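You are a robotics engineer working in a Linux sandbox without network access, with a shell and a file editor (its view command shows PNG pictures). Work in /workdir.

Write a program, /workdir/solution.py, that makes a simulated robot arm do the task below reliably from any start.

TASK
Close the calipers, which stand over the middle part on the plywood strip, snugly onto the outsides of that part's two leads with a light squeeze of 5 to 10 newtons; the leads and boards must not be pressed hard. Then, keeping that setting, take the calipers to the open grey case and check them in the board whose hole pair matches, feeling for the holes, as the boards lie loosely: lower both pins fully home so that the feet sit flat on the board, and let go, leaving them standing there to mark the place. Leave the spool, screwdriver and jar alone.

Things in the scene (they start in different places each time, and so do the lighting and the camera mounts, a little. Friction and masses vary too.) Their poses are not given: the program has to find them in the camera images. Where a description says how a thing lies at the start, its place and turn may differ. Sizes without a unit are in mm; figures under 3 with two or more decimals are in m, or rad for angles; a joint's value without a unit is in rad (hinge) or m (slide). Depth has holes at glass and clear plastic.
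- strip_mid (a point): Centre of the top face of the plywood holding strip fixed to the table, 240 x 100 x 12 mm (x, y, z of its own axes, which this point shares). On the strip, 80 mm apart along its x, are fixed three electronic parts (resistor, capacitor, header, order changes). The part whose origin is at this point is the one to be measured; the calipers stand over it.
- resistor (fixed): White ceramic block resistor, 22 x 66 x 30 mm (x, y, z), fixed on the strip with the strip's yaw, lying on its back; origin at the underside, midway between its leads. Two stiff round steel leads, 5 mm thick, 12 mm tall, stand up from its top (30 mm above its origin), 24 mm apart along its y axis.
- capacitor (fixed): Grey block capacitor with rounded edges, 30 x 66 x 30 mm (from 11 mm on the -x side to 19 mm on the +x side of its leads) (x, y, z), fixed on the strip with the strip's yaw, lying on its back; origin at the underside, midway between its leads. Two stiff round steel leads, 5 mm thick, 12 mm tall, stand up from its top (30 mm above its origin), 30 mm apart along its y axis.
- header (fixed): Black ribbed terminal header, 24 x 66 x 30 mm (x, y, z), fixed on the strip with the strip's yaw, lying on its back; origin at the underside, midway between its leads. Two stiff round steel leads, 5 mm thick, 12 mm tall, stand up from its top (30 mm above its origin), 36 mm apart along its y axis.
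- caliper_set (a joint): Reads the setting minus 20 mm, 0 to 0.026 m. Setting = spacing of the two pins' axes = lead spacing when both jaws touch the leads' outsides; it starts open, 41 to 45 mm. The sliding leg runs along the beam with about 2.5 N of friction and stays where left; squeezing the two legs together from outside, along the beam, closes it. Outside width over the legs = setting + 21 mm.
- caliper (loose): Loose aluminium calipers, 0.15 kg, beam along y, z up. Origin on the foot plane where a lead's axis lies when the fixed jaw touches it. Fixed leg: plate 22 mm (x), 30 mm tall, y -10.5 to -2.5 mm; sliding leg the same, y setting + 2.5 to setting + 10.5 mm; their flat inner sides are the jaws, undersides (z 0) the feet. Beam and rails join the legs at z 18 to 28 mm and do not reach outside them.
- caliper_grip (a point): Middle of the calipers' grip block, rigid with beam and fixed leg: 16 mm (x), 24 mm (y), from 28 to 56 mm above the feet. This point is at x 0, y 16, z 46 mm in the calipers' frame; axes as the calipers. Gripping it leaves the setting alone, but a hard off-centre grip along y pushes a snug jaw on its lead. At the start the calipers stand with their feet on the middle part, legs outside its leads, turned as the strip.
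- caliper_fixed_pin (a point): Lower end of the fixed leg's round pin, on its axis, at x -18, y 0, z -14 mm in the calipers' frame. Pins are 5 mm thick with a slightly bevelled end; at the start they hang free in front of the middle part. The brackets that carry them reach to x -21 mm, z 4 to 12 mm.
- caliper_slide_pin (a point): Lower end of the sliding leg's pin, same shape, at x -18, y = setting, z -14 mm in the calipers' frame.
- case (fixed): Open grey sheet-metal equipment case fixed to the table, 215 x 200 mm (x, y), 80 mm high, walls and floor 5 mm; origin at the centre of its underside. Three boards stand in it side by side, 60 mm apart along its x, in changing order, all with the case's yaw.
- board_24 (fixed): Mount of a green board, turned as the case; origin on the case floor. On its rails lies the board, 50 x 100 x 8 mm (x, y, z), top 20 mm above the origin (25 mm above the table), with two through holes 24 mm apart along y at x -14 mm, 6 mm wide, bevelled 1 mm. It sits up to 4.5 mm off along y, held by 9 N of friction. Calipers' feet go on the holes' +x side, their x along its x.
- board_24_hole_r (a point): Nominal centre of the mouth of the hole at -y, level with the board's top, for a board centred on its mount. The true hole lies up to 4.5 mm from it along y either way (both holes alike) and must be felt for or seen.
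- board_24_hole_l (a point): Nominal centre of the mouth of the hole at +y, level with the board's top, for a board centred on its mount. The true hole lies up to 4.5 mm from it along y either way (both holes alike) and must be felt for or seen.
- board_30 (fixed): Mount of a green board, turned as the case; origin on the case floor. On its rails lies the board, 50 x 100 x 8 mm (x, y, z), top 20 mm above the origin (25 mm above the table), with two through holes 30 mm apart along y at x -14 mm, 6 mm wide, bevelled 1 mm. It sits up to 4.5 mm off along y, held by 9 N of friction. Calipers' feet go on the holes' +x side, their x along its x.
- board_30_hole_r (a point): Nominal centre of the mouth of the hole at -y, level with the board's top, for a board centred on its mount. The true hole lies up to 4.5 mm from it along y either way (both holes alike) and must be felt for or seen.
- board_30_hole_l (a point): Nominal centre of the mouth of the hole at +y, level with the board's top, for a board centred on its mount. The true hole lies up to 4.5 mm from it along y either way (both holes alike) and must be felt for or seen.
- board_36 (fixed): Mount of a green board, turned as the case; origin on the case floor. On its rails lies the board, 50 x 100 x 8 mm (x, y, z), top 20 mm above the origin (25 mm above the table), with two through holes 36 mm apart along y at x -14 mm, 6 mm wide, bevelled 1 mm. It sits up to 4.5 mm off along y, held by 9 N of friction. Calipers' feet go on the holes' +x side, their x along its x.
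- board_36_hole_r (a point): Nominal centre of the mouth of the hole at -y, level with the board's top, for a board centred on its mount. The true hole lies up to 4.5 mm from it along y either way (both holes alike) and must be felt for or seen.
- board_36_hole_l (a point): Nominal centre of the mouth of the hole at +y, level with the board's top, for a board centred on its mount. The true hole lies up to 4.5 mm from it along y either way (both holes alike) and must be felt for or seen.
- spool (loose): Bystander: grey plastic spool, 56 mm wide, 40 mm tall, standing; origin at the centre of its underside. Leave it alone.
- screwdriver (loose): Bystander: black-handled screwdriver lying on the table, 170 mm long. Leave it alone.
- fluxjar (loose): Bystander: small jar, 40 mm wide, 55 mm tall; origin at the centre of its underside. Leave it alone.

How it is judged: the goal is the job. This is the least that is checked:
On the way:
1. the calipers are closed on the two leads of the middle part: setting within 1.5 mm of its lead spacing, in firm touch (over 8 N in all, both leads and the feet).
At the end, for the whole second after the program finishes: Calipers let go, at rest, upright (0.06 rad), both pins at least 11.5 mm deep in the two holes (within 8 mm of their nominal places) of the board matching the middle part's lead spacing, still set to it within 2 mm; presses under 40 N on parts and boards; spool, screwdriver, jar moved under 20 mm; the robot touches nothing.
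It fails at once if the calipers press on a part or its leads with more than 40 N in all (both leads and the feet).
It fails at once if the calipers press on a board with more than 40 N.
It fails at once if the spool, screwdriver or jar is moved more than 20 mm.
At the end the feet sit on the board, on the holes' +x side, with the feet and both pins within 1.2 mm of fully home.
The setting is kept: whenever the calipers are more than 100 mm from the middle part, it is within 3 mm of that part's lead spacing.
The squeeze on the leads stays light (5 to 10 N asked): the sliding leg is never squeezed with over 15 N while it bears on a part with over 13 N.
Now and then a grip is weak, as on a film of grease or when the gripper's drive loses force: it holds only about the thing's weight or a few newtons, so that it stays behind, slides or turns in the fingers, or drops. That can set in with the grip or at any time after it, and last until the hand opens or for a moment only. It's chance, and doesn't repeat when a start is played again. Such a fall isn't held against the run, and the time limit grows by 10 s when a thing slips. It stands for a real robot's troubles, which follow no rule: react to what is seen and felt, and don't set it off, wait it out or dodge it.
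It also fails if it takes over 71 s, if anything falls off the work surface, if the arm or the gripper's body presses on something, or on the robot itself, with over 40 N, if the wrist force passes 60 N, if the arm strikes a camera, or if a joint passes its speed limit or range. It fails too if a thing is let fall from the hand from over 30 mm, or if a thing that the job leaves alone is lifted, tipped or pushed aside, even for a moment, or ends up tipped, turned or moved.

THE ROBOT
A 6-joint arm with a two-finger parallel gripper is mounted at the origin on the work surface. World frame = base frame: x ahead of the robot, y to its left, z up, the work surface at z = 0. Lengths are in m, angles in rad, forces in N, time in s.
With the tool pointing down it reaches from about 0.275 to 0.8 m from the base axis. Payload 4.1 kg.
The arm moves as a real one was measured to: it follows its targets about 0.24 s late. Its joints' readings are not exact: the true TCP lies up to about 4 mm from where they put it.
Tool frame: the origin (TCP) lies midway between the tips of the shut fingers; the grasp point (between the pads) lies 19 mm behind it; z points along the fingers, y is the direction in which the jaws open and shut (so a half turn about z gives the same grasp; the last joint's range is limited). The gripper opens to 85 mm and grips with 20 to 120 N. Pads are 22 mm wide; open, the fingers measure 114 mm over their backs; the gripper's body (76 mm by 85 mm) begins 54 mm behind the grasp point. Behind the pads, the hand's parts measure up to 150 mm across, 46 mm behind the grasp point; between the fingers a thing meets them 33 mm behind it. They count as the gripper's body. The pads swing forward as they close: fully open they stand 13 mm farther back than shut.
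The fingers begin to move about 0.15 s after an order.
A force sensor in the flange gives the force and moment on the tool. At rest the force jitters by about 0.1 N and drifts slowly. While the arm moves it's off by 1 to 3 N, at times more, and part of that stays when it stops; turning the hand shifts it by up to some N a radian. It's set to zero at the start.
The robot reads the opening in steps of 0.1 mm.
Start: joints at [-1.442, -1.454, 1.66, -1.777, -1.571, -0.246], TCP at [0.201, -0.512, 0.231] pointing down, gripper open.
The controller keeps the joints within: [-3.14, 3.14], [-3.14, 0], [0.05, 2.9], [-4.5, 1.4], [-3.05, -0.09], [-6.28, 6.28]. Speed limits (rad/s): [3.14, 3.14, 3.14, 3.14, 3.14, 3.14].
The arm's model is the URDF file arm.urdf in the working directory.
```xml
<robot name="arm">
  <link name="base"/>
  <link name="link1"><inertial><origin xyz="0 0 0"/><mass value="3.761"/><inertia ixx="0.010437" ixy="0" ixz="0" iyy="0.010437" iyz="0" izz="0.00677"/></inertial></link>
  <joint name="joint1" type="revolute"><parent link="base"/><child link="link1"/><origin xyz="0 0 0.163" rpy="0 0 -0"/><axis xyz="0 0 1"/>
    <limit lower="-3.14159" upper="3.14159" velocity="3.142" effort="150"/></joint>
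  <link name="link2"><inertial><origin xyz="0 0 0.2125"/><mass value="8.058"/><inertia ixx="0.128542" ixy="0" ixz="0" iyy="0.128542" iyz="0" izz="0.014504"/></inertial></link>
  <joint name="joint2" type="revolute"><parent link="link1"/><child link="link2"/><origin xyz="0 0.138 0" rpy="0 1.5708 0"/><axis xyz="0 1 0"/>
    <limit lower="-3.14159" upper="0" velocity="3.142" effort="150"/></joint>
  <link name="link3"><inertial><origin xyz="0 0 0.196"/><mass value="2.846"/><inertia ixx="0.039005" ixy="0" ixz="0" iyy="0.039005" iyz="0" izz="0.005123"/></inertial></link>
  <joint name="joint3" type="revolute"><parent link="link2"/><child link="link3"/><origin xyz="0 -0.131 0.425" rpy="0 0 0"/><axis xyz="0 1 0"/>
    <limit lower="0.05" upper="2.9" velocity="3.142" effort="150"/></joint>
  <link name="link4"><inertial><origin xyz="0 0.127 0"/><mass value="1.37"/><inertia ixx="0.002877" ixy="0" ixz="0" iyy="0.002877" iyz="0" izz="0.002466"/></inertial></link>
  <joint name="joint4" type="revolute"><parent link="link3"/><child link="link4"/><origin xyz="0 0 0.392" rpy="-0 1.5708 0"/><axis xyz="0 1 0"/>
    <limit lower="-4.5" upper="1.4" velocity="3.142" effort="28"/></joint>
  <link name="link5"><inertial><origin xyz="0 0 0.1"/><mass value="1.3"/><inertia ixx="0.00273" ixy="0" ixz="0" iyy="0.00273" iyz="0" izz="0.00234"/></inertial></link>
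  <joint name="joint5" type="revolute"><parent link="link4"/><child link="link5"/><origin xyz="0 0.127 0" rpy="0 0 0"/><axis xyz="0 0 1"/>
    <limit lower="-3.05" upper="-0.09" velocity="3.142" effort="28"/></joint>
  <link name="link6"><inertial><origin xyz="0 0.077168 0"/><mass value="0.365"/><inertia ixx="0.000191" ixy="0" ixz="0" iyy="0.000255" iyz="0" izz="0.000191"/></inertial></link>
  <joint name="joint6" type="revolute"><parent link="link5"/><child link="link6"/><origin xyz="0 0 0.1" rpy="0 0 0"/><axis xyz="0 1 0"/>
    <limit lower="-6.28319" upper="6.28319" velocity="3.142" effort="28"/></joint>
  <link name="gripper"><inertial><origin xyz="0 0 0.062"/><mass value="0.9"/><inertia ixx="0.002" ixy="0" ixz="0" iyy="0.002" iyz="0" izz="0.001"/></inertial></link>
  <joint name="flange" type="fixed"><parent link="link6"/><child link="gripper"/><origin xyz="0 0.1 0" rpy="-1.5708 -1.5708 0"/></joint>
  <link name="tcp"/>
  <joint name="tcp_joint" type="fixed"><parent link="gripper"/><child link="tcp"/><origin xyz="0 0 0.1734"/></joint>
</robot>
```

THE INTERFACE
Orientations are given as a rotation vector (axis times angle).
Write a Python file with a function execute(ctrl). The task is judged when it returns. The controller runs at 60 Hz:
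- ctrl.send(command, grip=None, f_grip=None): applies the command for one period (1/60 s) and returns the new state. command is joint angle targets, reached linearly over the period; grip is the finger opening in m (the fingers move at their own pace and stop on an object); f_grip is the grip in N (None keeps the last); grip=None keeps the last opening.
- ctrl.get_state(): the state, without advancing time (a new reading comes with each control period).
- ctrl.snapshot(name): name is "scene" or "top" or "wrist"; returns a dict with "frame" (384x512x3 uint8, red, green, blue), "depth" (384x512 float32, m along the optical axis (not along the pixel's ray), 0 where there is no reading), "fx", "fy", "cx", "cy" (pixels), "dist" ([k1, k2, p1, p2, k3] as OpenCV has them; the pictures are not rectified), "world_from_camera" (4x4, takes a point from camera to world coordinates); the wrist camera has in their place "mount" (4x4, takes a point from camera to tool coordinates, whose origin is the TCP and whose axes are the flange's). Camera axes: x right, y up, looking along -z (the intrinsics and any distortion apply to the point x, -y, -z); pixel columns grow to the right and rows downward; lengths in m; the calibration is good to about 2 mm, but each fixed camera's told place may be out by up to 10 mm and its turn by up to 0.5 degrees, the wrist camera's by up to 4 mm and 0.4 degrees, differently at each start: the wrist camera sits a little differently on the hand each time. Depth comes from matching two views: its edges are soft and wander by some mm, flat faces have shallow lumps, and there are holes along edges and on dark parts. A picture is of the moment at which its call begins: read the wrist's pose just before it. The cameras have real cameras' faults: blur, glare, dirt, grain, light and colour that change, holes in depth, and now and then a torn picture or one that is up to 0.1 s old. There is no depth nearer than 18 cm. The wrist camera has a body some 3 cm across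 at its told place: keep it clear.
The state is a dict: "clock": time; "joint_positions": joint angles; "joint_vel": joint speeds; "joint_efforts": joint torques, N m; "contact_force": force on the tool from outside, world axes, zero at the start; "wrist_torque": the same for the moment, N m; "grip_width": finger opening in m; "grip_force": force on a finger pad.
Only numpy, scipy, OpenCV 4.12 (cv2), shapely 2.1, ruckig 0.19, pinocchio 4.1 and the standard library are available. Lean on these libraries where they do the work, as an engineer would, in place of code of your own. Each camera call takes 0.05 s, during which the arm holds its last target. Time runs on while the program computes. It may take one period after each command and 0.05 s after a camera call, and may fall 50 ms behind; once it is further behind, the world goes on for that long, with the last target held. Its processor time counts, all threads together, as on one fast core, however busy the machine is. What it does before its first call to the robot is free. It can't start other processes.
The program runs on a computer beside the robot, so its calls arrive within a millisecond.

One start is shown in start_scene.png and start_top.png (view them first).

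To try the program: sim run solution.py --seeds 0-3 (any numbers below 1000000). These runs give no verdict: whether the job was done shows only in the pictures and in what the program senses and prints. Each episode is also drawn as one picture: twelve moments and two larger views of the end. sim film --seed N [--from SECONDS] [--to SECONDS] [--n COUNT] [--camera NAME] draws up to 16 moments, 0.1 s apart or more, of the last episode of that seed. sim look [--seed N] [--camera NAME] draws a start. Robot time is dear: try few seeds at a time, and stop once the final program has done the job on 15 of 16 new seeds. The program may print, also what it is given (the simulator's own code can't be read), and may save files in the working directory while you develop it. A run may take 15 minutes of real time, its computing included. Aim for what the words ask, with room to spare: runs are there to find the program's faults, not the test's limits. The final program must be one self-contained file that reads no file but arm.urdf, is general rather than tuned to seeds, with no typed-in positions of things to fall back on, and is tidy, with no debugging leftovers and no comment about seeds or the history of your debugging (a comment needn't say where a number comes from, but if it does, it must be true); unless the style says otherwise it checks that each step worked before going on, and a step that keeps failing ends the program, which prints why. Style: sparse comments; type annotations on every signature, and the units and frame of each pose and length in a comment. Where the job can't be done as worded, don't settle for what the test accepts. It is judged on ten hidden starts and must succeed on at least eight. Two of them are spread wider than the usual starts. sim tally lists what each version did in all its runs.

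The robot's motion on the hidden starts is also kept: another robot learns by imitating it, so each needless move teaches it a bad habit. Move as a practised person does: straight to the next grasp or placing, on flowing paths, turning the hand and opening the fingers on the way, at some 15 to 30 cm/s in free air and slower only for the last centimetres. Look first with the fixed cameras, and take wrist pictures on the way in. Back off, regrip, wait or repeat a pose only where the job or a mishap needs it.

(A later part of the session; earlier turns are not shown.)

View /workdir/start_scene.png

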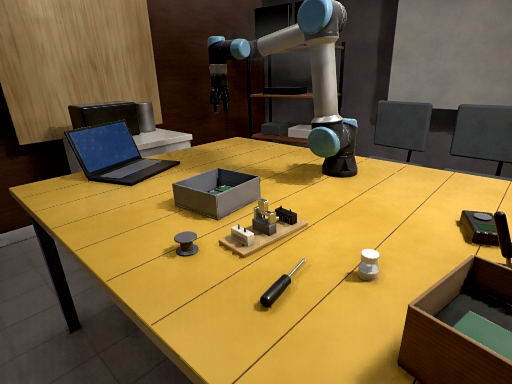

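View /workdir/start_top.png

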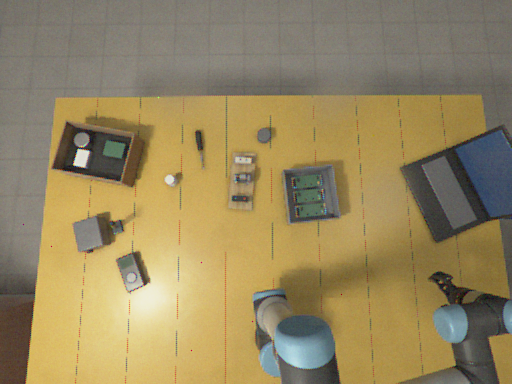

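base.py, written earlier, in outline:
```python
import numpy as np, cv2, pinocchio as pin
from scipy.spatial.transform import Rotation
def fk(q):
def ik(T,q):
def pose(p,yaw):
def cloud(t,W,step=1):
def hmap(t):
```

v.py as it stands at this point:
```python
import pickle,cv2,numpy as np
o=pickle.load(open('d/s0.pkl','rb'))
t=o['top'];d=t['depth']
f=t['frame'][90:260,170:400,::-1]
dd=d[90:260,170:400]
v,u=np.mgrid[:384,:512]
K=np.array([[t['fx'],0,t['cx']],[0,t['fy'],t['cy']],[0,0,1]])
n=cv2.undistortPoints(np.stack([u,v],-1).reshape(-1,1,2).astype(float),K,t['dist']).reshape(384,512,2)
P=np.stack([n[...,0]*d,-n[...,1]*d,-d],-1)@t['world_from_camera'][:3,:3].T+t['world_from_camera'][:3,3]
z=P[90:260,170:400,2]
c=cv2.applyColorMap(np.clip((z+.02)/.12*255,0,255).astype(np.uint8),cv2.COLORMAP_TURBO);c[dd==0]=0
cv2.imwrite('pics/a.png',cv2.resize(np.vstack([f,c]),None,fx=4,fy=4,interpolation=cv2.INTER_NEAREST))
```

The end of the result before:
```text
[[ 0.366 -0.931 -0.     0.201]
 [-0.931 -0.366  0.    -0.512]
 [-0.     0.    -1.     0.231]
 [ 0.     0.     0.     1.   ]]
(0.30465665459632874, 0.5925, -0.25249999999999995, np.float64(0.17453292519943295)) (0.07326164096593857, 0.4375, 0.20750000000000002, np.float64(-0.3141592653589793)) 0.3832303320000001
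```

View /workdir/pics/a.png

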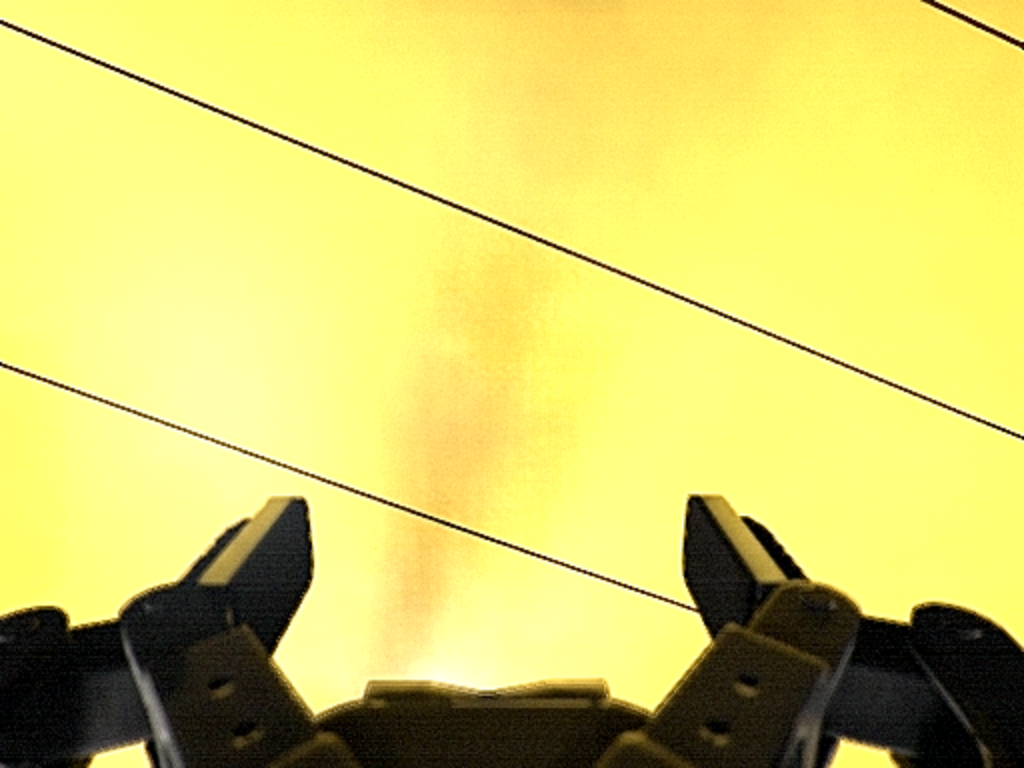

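```bash
cd /workdir; cat base.py > ex1.py; cat >> ex1.py <<'E'
import pickle,os
from ruckig import Ruckig,InputParameter,OutputParameter,Result,Synchronization
def execute(ctrl):
    rec={'pics':[],'log':[]}
    top=ctrl.snapshot('top');rec['top']=top;rec['scene']=ctrl.snapshot('scene');H,M=hmap(top)
    c=find(H,M,CASE,(.12,.115));s=find(H,M,STRIP,(.135,.065));print(c,s);rec['c']=c;rec['s']=s
    st=ctrl.get_state();q=[st['joint_positions']];T=fk(q[0])
    otg=Ruckig(4,DT);i=InputParameter(4);o=OutputParameter(4)
    i.current_position=[*T[:3,3],np.arctan2(-T[1,0],-T[0,0])]
    i.max_velocity=[.28,.28,.2,1.5];i.max_acceleration=[.8,.8,.8,4];i.max_jerk=[5,5,5,25];i.synchronization=Synchronization.Phase
    def go(p,grip=None):
        i.target_position=list(p);n=0
        while n<35:
            if otg.update(i,o)!=Result.Working:n+=1
            o.pass_to_input(i);x=o.new_position
            q[0]=ik(pose(x[:3],x[3])@DOWN,q[0]);st=ctrl.send(q[0],grip);rec['log'].append((list(x),st))
        pic()
    def pic():
        st=ctrl.get_state();rec['pics'].append((st,ctrl.snapshot('wrist')))
    pic()
    go([c[1],c[2],.2,c[3]]);go([c[1],c[2],.14,c[3]])
    go([s[1],s[2],.2,s[3]]);go([s[1],s[2],.15,s[3]]);go([s[1],s[2],.115,s[3]])
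    k=len([f for f in os.listdir('d') if f.startswith('e')])
    pickle.dump(rec,open(f'd/e{k}.pkl','wb'))
E
sim run ex1.py --seeds 1-3
python3 -c "
import pickle,cv2,numpy as np
for k in range(3):
  r=pickle.load(open(f'd/e{k}.pkl','rb'));I=[p[1]['frame'][...,::-1] for p in r['pics']]
  cv2.imwrite(f'pics/e{k}.png',np.vstack([np.hstack(I[:3]),np.hstack(I[3:])]))
"
```

View /workdir/pics/e0.png

View /workdir/pics/e1.png

View /workdir/pics/e2.png

```text
seed 1: ran (10.37 s, 0.17 s of it while the program computed)
  peaks (forces smoothed over 0.04 s; joint_speed as a share of its limit): {'wrist_N': 1.15, 'joint_speed': 0.57}
  printed:
    (0.30769994854927063, 0.5975, -0.08749999999999991, np.float64(0.3839724354387525)) (0.12026102095842361, 0.5025000000000001, 0.21250000000000002, np.float64(0.3141592653589793))
seed 2: ran (10.52 s, 0.14 s of it while the program computed)
  peaks (forces smoothed over 0.04 s; joint_speed as a share of its limit): {'wrist_N': 1.09, 'joint_speed': 0.53}
  printed:
    (0.2826909124851227, 0.6325, -0.15249999999999997, np.float64(0.4537856055185257)) (0.08666475117206573, 0.5325, 0.19250000000000012, np.float64(-0.24434609527920614))
seed 3: ran (10.68 s, 0.12 s of it while the program computed)
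  peaks (forces smoothed over 0.04 s; joint_speed as a share of its limit): {'wrist_N': 1.04, 'joint_speed': 0.55}
  printed:
    (0.28727108240127563, 0.6375, -0.1924999999999999, np.float64(0.24434609527920614)) (0.0847143828868866, 0.5425, 0.19250000000000012, np.float64(0.03490658503988659))
seed 1 drawn, picture: /workdir/pics/film_4_1.png
seed 2 drawn, picture: /workdir/pics/film_4_2.png
seed 3 drawn, picture: /workdir/pics/film_4_3.png
3 run
```

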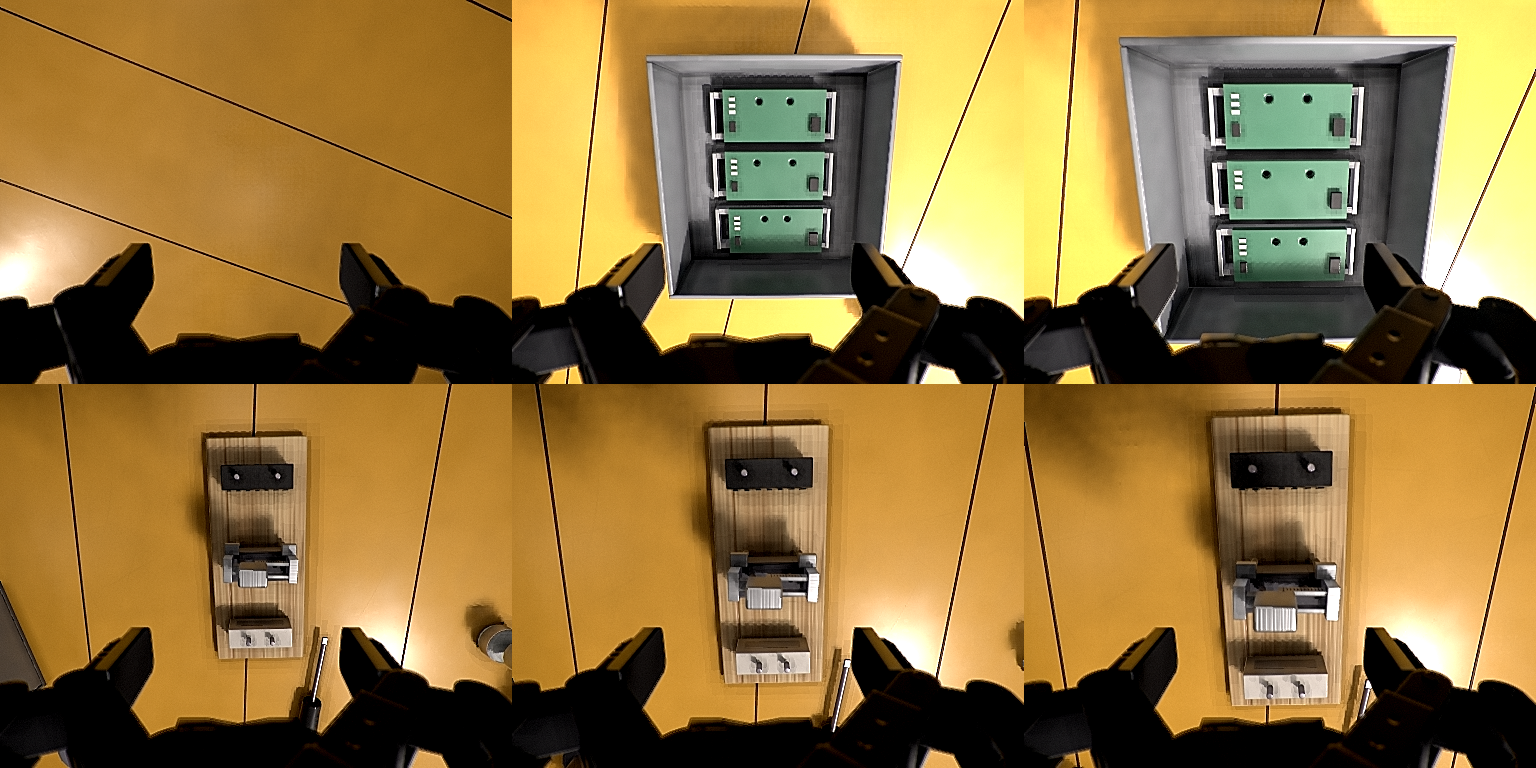

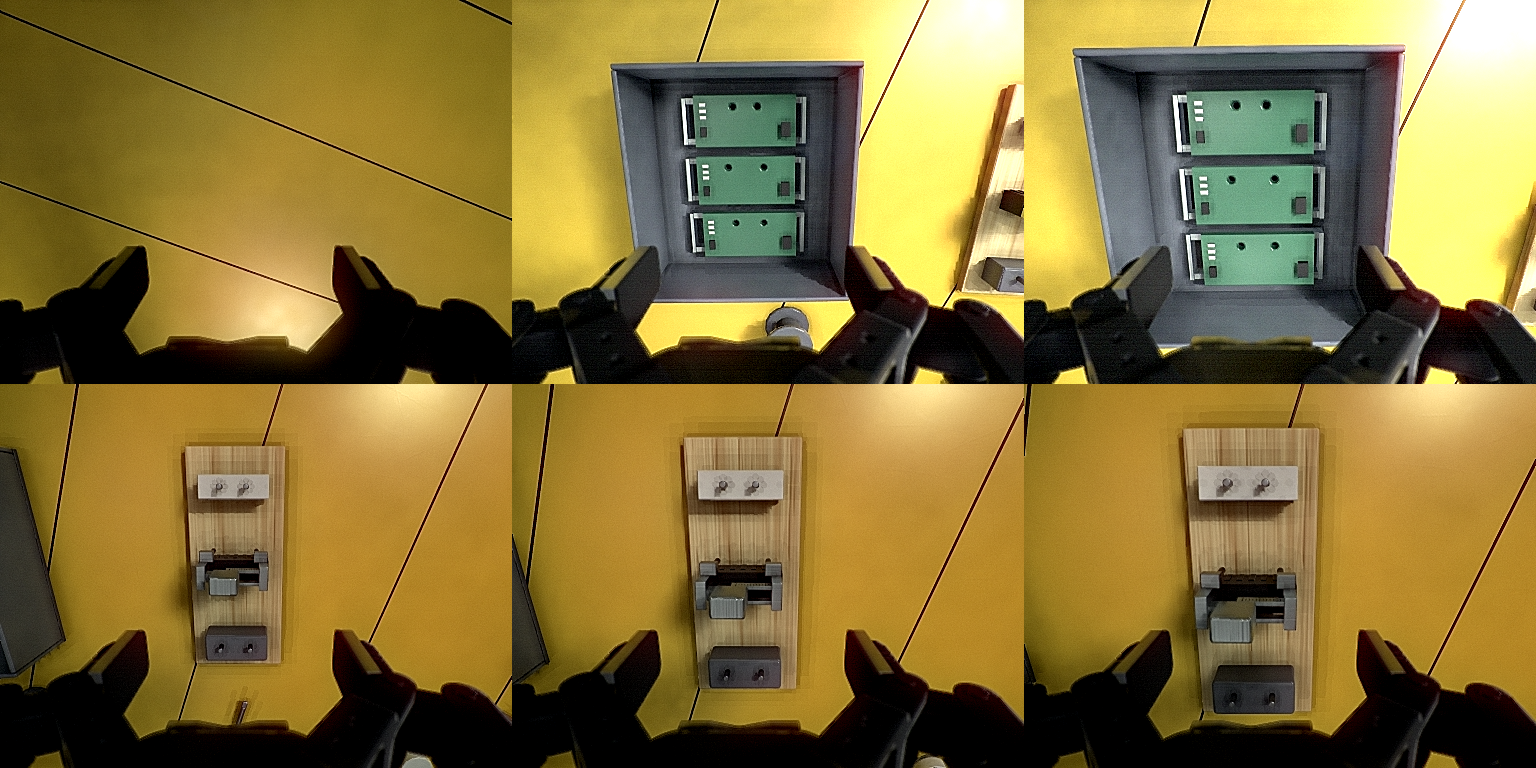

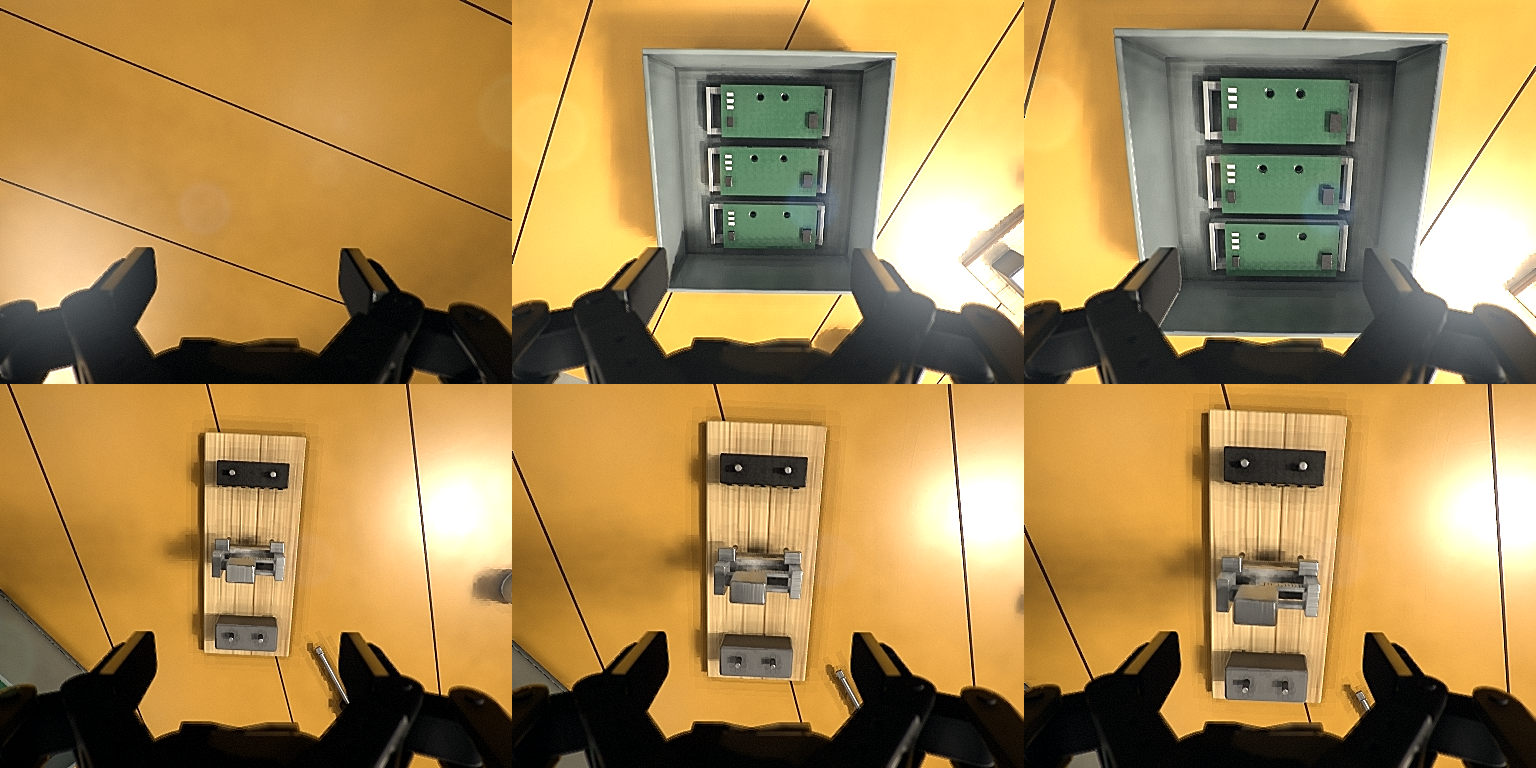

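```bash
cd /workdir; cat > v.py <<'E'
from base import *
import pickle
rows=[]
for k in range(3):
  r=pickle.load(open(f'd/e{k}.pkl','rb'));row=[]
  for j in (4,5):
    st,p=r['pics'][j];P,ok=cloud(p,fk(st['joint_positions'])@p['mount']);z=P[...,2]
    c=cv2.applyColorMap(np.clip((z+.01)/.12*255,0,255).astype(np.uint8),cv2.COLORMAP_TURBO);c[~ok]=0
    row+=[p['frame'][130:270,170:330,::-1],c[130:270,170:330]]
  rows.append(np.hstack(row))
  print(p['mount'].round(4),p['fx'],p['cx'],p['cy'])
  for st,p in r['pics']:
    P,ok=cloud(p,fk(st['joint_positions'])@p['mount']);F=P[ok&(abs(P[...,2])<.008)]
    print(np.linalg.lstsq(np.c_[F[:,:2]-fk(st['joint_positions'])[:2,3],np.ones(len(F))],F[:,2],rcond=None)[0].round(4),F[:,2].std().round(4))
cv2.imwrite('pics/a.png',cv2.resize(np.vstack(rows),None,fx=3,fy=3,interpolation=cv2.INTER_CUBIC))
L=r['log'];t=np.array([s['clock'] for x,s in L]);X=np.array([x[:3] for x,s in L]);Y=np.array([fk(s['joint_positions'])[:3,3] for x,s in L]);F=np.array([s['contact_force'] for x,s in L])
for i in range(0,len(L),8):print(round(t[i],2),(X[i]*1e3).round(1),((Y[i]-X[i])*1e3).round(2),F[i].round(2))
E
python3 v.py
```

View /workdir/pics/a.png

```text
[[ 8.000e-04  9.640e-01  2.658e-01  6.560e-02]
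 [ 1.000e+00 -7.000e-04 -5.000e-04  6.400e-03]
 [-3.000e-04  2.658e-01 -9.640e-01 -1.440e-01]
 [ 0.000e+00  0.000e+00  0.000e+00  1.000e+00]] 312.72800000000007 257.1 194.53199999999998
[ 0.0007 -0.0036  0.0049] 0.0009
[ 0.0089 -0.0069  0.0054] 0.0019
[ 0.0086 -0.007   0.0055] 0.0017
[ 0.0107 -0.0036  0.005 ] 0.0015
[ 0.0108 -0.0036  0.0051] 0.0013
[ 0.0109 -0.0036  0.0052] 0.0012
[[ 8.000e-04  9.640e-01  2.658e-01  6.560e-02]
 [ 1.000e+00 -7.000e-04 -5.000e-04  6.400e-03]
 [-3.000e-04  2.658e-01 -9.640e-01 -1.440e-01]
 [ 0.000e+00  0.000e+00  0.000e+00  1.000e+00]] 312.72800000000007 257.1 194.53199999999998
[-0.0006 -0.0042  0.0049] 0.001
[ 0.0092 -0.0043  0.005 ] 0.0017
[ 0.0096 -0.0044  0.005 ] 0.0016
[ 0.0108 -0.0011  0.0048] 0.0014
[ 0.0109 -0.001   0.0047] 0.0013
[ 0.0111 -0.001   0.0047] 0.0012
[[ 8.000e-04  9.640e-01  2.658e-01  6.560e-02]
 [ 1.000e+00 -7.000e-04 -5.000e-04  6.400e-03]
 [-3.000e-04  2.658e-01 -9.640e-01 -1.440e-01]
 [ 0.000e+00  0.000e+00  0.000e+00  1.000e+00]] 312.72800000000007 257.1 194.53199999999998
[-0.0038 -0.0069  0.006 ] 0.0013
[ 0.0051 -0.0013  0.0062] 0.0011
[ 0.0055 -0.0014  0.0059] 0.001
[0.0088 0.0018 0.0058] 0.0013
[0.0092 0.0019 0.0055] 0.0012
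[0.0095 0.0019 0.0053] 0.0011
0.31 [ 201.4 -511.8  231.3] [-0.  0. -0.] [ 0.05  0.1  -0.22]
0.44 [ 204.2 -509.5  231.1] [-2.74 -2.29  0.2 ] [ 0.14 -0.15 -0.  ]
0.57 [ 218.7 -497.3  230. ] [-15.56 -12.97   1.1 ] [-0.87 -0.29  0.45]
0.71 [ 247.3 -473.5  228. ] [-35.24 -29.53   2.49] [-0.7  -1.14  0.94]
0.84 [ 283.9 -443.   225.3] [-51.68 -43.87   3.74] [-0.79 -1.06  0.11]
0.98 [ 321.3 -411.9  222.6] [-58.87 -50.81   4.36] [-0.87 -0.44  1.66]
1.11 [ 358.6 -380.7  219.9] [-61.33 -53.57   4.6 ] [-0.81 -1.46  1.14]
1.24 [ 395.9 -349.6  217.2] [-62.15 -54.69   4.72] [-0.13 -0.65 -0.14]
1.38 [ 433.3 -318.5  214.5] [-62.52 -55.14   4.66] [-0.49 -2.32 -0.89]
1.51 [ 470.6 -287.4  211.8] [-62.75 -55.41   4.76] [-0.87 -1.49 -1.08]
1.64 [ 507.9 -256.3  209. ] [-62.92 -55.6    4.85] [-0.36 -1.8  -0.36]
1.78 [ 545.3 -225.2  206.3] [-63.04 -55.75   4.98] [-1.62 -1.68  0.32]
1.91 [ 582.2 -194.4  203.6] [-62.76 -55.56   5.09] [-2.39 -2.    1.35]
2.04 [ 612.3 -169.3  201.5] [-55.93 -49.86   4.72] [-1.83 -2.27 -0.06]
2.17 [ 628.7 -155.7  200.3] [-39.34 -35.5    3.47] [-1.12 -0.22  0.08]
2.31 [ 632.5 -152.5  200. ] [-19.67 -18.02   1.76] [-1.16 -0.33  0.1 ]
2.44 [ 632.5 -152.5  200. ] [-7.42 -6.83  0.64] [-2.45 -1.18 -0.75]
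2.58 [ 632.5 -152.5  200. ] [-2.57 -2.35  0.19] [-2.04 -0.89  0.45]
2.71 [ 632.5 -152.5  200. ] [-0.85 -0.79  0.06] [-2.22 -1.45  0.47]
2.84 [ 632.5 -152.5  200. ] [-0.29 -0.26  0.02] [-2.   -1.52 -0.16]
3.02 [ 632.5 -152.5  199.8] [-0.06 -0.06  0.25] [-2.01 -1.57 -0.61]
3.16 [ 632.5 -152.5  193.4] [ 0.   -0.03  6.36] [-1.89 -1.33  0.31]
3.29 [ 632.5 -152.5  175.2] [ 0.09 -0.04 20.86] [-1.52 -1.49  0.83]
3.42 [ 632.5 -152.5  154.2] [ 0.25 -0.11 30.41] [-2.1  -1.89  0.86]
3.56 [ 632.5 -152.5  141.9] [ 0.28 -0.13 25.64] [-1.44 -0.37  0.05]
3.69 [ 632.5 -152.5  140. ] [ 0.12 -0.06 12.45] [-1.88 -1.25  0.26]
3.82 [ 632.5 -152.5  140. ] [ 0.02 -0.01  4.56] [-2.26 -0.69  0.21]
3.96 [ 632.5 -152.5  140. ] [-0.   -0.    1.55] [-2.16 -1.22  0.32]
4.09 [ 632.5 -152.5  140. ] [-0.   -0.    0.52] [-1.25 -1.47  0.85]
4.22 [ 632.5 -152.5  140. ] [-0.   -0.    0.17] [-1.61 -1.23  0.88]
4.41 [ 632.3 -151.7  140.1] [ 0.24 -0.83 -0.11] [-1.29 -1.32  1.25]
4.54 [ 629.5 -142.2  141.8] [ 2.77 -9.6  -1.68] [-1.7  -1.84  1.25]
4.68 [ 622.7 -118.8  145.9] [  7.93 -27.58  -4.9 ] [-1.59 -2.61  0.48]
4.81 [612.6 -83.9 151.9] [ 13.73 -46.91  -8.22] [-1.23 -1.43 -0.76]
4.94 [601.8 -46.6 158.4] [ 17.27 -57.57  -9.98] [-1.39 -2.63 -0.13]
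5.08 [591.   -9.2 164.9] [ 18.85 -61.52 -10.58] [-1.62 -1.32 -0.61]
5.21 [580.2  28.1 171.4] [ 19.51 -62.84 -10.78] [-2.63 -1.95 -0.77]
5.34 [569.3  65.4 177.9] [ 19.76 -63.26 -10.88] [-2.61 -1.22 -0.18]
5.48 [558.5 102.8 184.4] [ 19.86 -63.42 -10.95] [-2.2  -1.24 -0.32]
5.61 [547.8 139.8 190.8] [ 19.86 -63.25 -10.95] [-2.89 -0.49  0.11]
5.74 [538.8 170.7 196.2] [ 18.07 -57.14  -9.94] [-2.08 -0.91  0.18]
5.88 [533.8 188.  199.2] [ 13.19 -41.02  -7.13] [-2.77 -0.81  0.26]
6.01 [532.5 192.4 200. ] [  6.95 -21.06  -3.64] [-2.97  0.47 -0.25]
6.14 [532.5 192.5 200. ] [ 2.71 -8.01 -1.37] [-2.72 -0.31 -0.18]
6.28 [532.5 192.5 200. ] [ 0.95 -2.76 -0.46] [-2.42 -1.43 -0.67]
6.41 [532.5 192.5 200. ] [ 0.33 -0.92 -0.15] [-2.78 -0.84 -0.44]
6.54 [532.5 192.5 200. ] [ 0.11 -0.31 -0.05] [-3.01 -0.99 -0.16]
6.72 [532.5 192.5 199.9] [ 0.02 -0.06  0.1 ] [-3.29 -0.59 -0.42]
6.86 [532.5 192.5 194.9] [ 0.02 -0.02  4.97] [-2.95 -0.52  0.12]
6.99 [532.5 192.5 178.8] [7.000e-02 1.000e-02 1.813e+01] [-2.94 -0.78  1.24]
7.12 [532.5 192.5 160.3] [ 0.23  0.03 26.61] [-2.27  0.11  1.07]
7.26 [532.5 192.5 150.9] [ 0.25  0.03 21.12] [-3.02 -0.42  0.21]
7.39 [532.5 192.5 150. ] [0.09 0.   9.52] [-2.9  -0.1  -0.56]
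7.52 [532.5 192.5 150. ] [ 0.05 -0.    3.48] [-2.54 -0.57  0.73]
7.66 [532.5 192.5 150. ] [-0.   -0.    1.17] [-2.65 -0.56 -0.15]
7.79 [532.5 192.5 150. ] [-0.   -0.    0.39] [-2.98 -0.1  -0.17]
7.92 [532.5 192.5 150. ] [-0.   -0.    0.13] [-2.95 -0.39 -0.24]
8.11 [532.5 192.5 148.7] [-0.   -0.    1.34] [-2.77 -0.4   0.21]
8.24 [532.5 192.5 138.6] [6.000e-02 1.000e-02 1.053e+01] [-3.35 -0.14  0.41]
8.38 [532.5 192.5 123.7] [ 0.15  0.02 19.6 ] [-3.09 -0.29  0.71]
8.51 [532.5 192.5 115.6] [ 0.16  0.02 16.86] [-3.07 -0.35 -0.1 ]
8.64 [532.5 192.5 115. ] [ 0.03 -0.    7.61] [-2.3  -1.28  0.04]
8.78 [532.5 192.5 115. ] [-0.01 -0.01  2.75] [-2.47 -0.81 -0.29]
8.91 [532.5 192.5 115. ] [-0.01 -0.    0.93] [-2.28 -0.38  0.19]
9.04 [532.5 192.5 115. ] [-0.   -0.    0.31] [-2.42 -0.52  0.17]
9.18 [532.5 192.5 115. ] [-0.01 -0.    0.1 ] [-2.59 -0.37  0.15]
```

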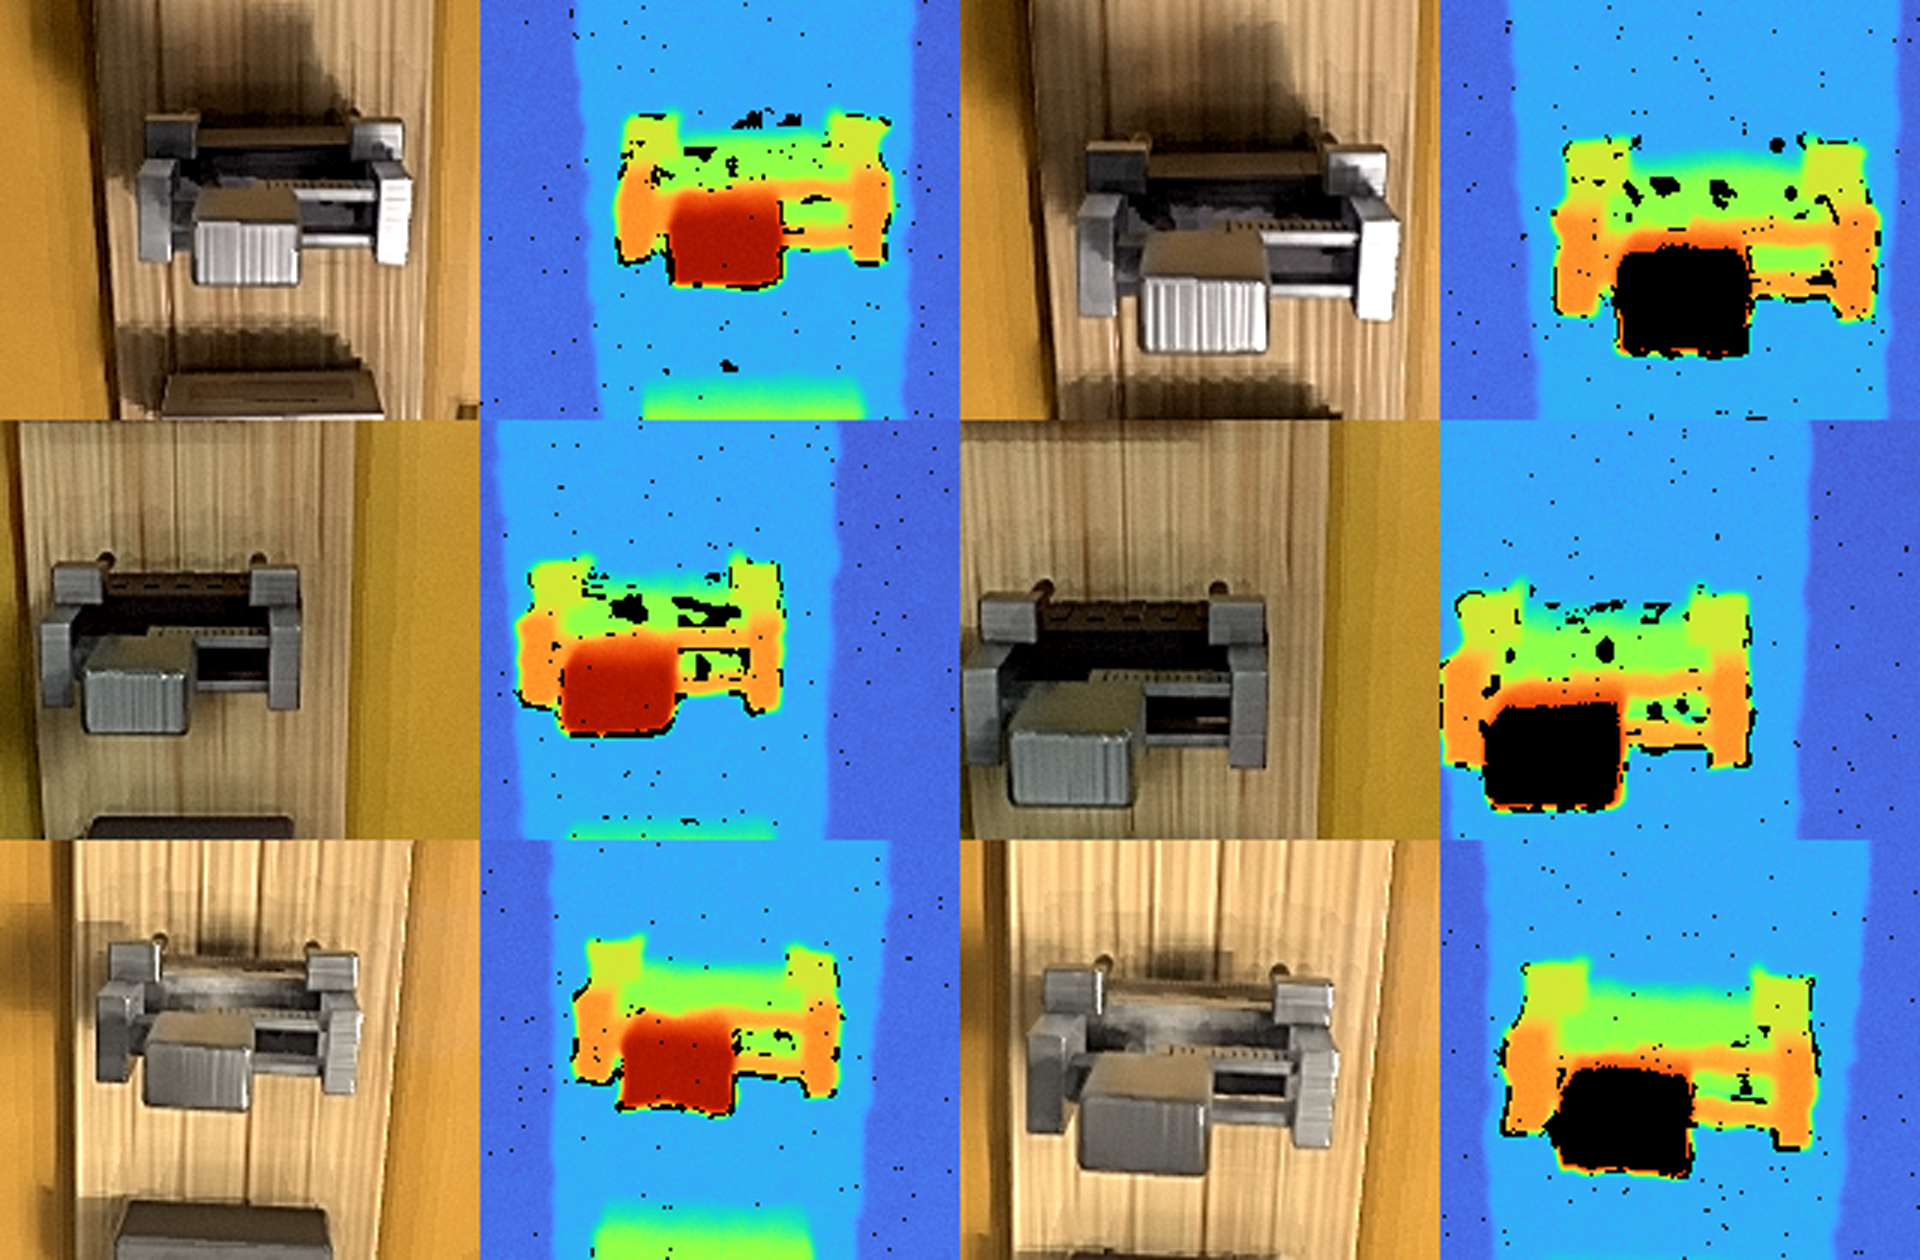

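```bash
cd /workdir; cat > v.py <<'E'
from base import *
import pickle
rows=[]
def proj(p,X):
    c=(np.atleast_2d(X)-p['mount'][:3,3])@p['mount'][:3,:3]*[1,-1,-1]
    K=np.array([[p['fx'],0,p['cx']],[0,p['fy'],p['cy']],[0,0,1]])
    return cv2.projectPoints(c,np.zeros(3),np.zeros(3),K,p['dist'])[0][:,0]
import itertools
for k in range(3):
  r=pickle.load(open(f'd/e{k}.pkl','rb'));st,p=r['pics'][0 if k else 2];S=6
  im=cv2.resize((255*(p['frame'][225:325,90:410,::-1]/255)**.6).astype(np.uint8),None,fx=S,fy=S,interpolation=cv2.INTER_CUBIC)
  for sg in(1,-1):
    C=np.array(list(itertools.product((-.011,.011),(sg*.0427,sg*.0495),(-.013,-.0505))))
    U=(proj(p,C)-[90,225]+.5)*S
    for a in range(8):
      for b in(1,2,4):
        if not a&b:cv2.line(im,tuple(U[a].astype(int)),tuple(U[a|b].astype(int)),(255,0,0),1)
  rows.append(im)
cv2.imwrite('pics/a.png',np.vstack(rows))
E
python3 v.py
```

View /workdir/pics/a.png

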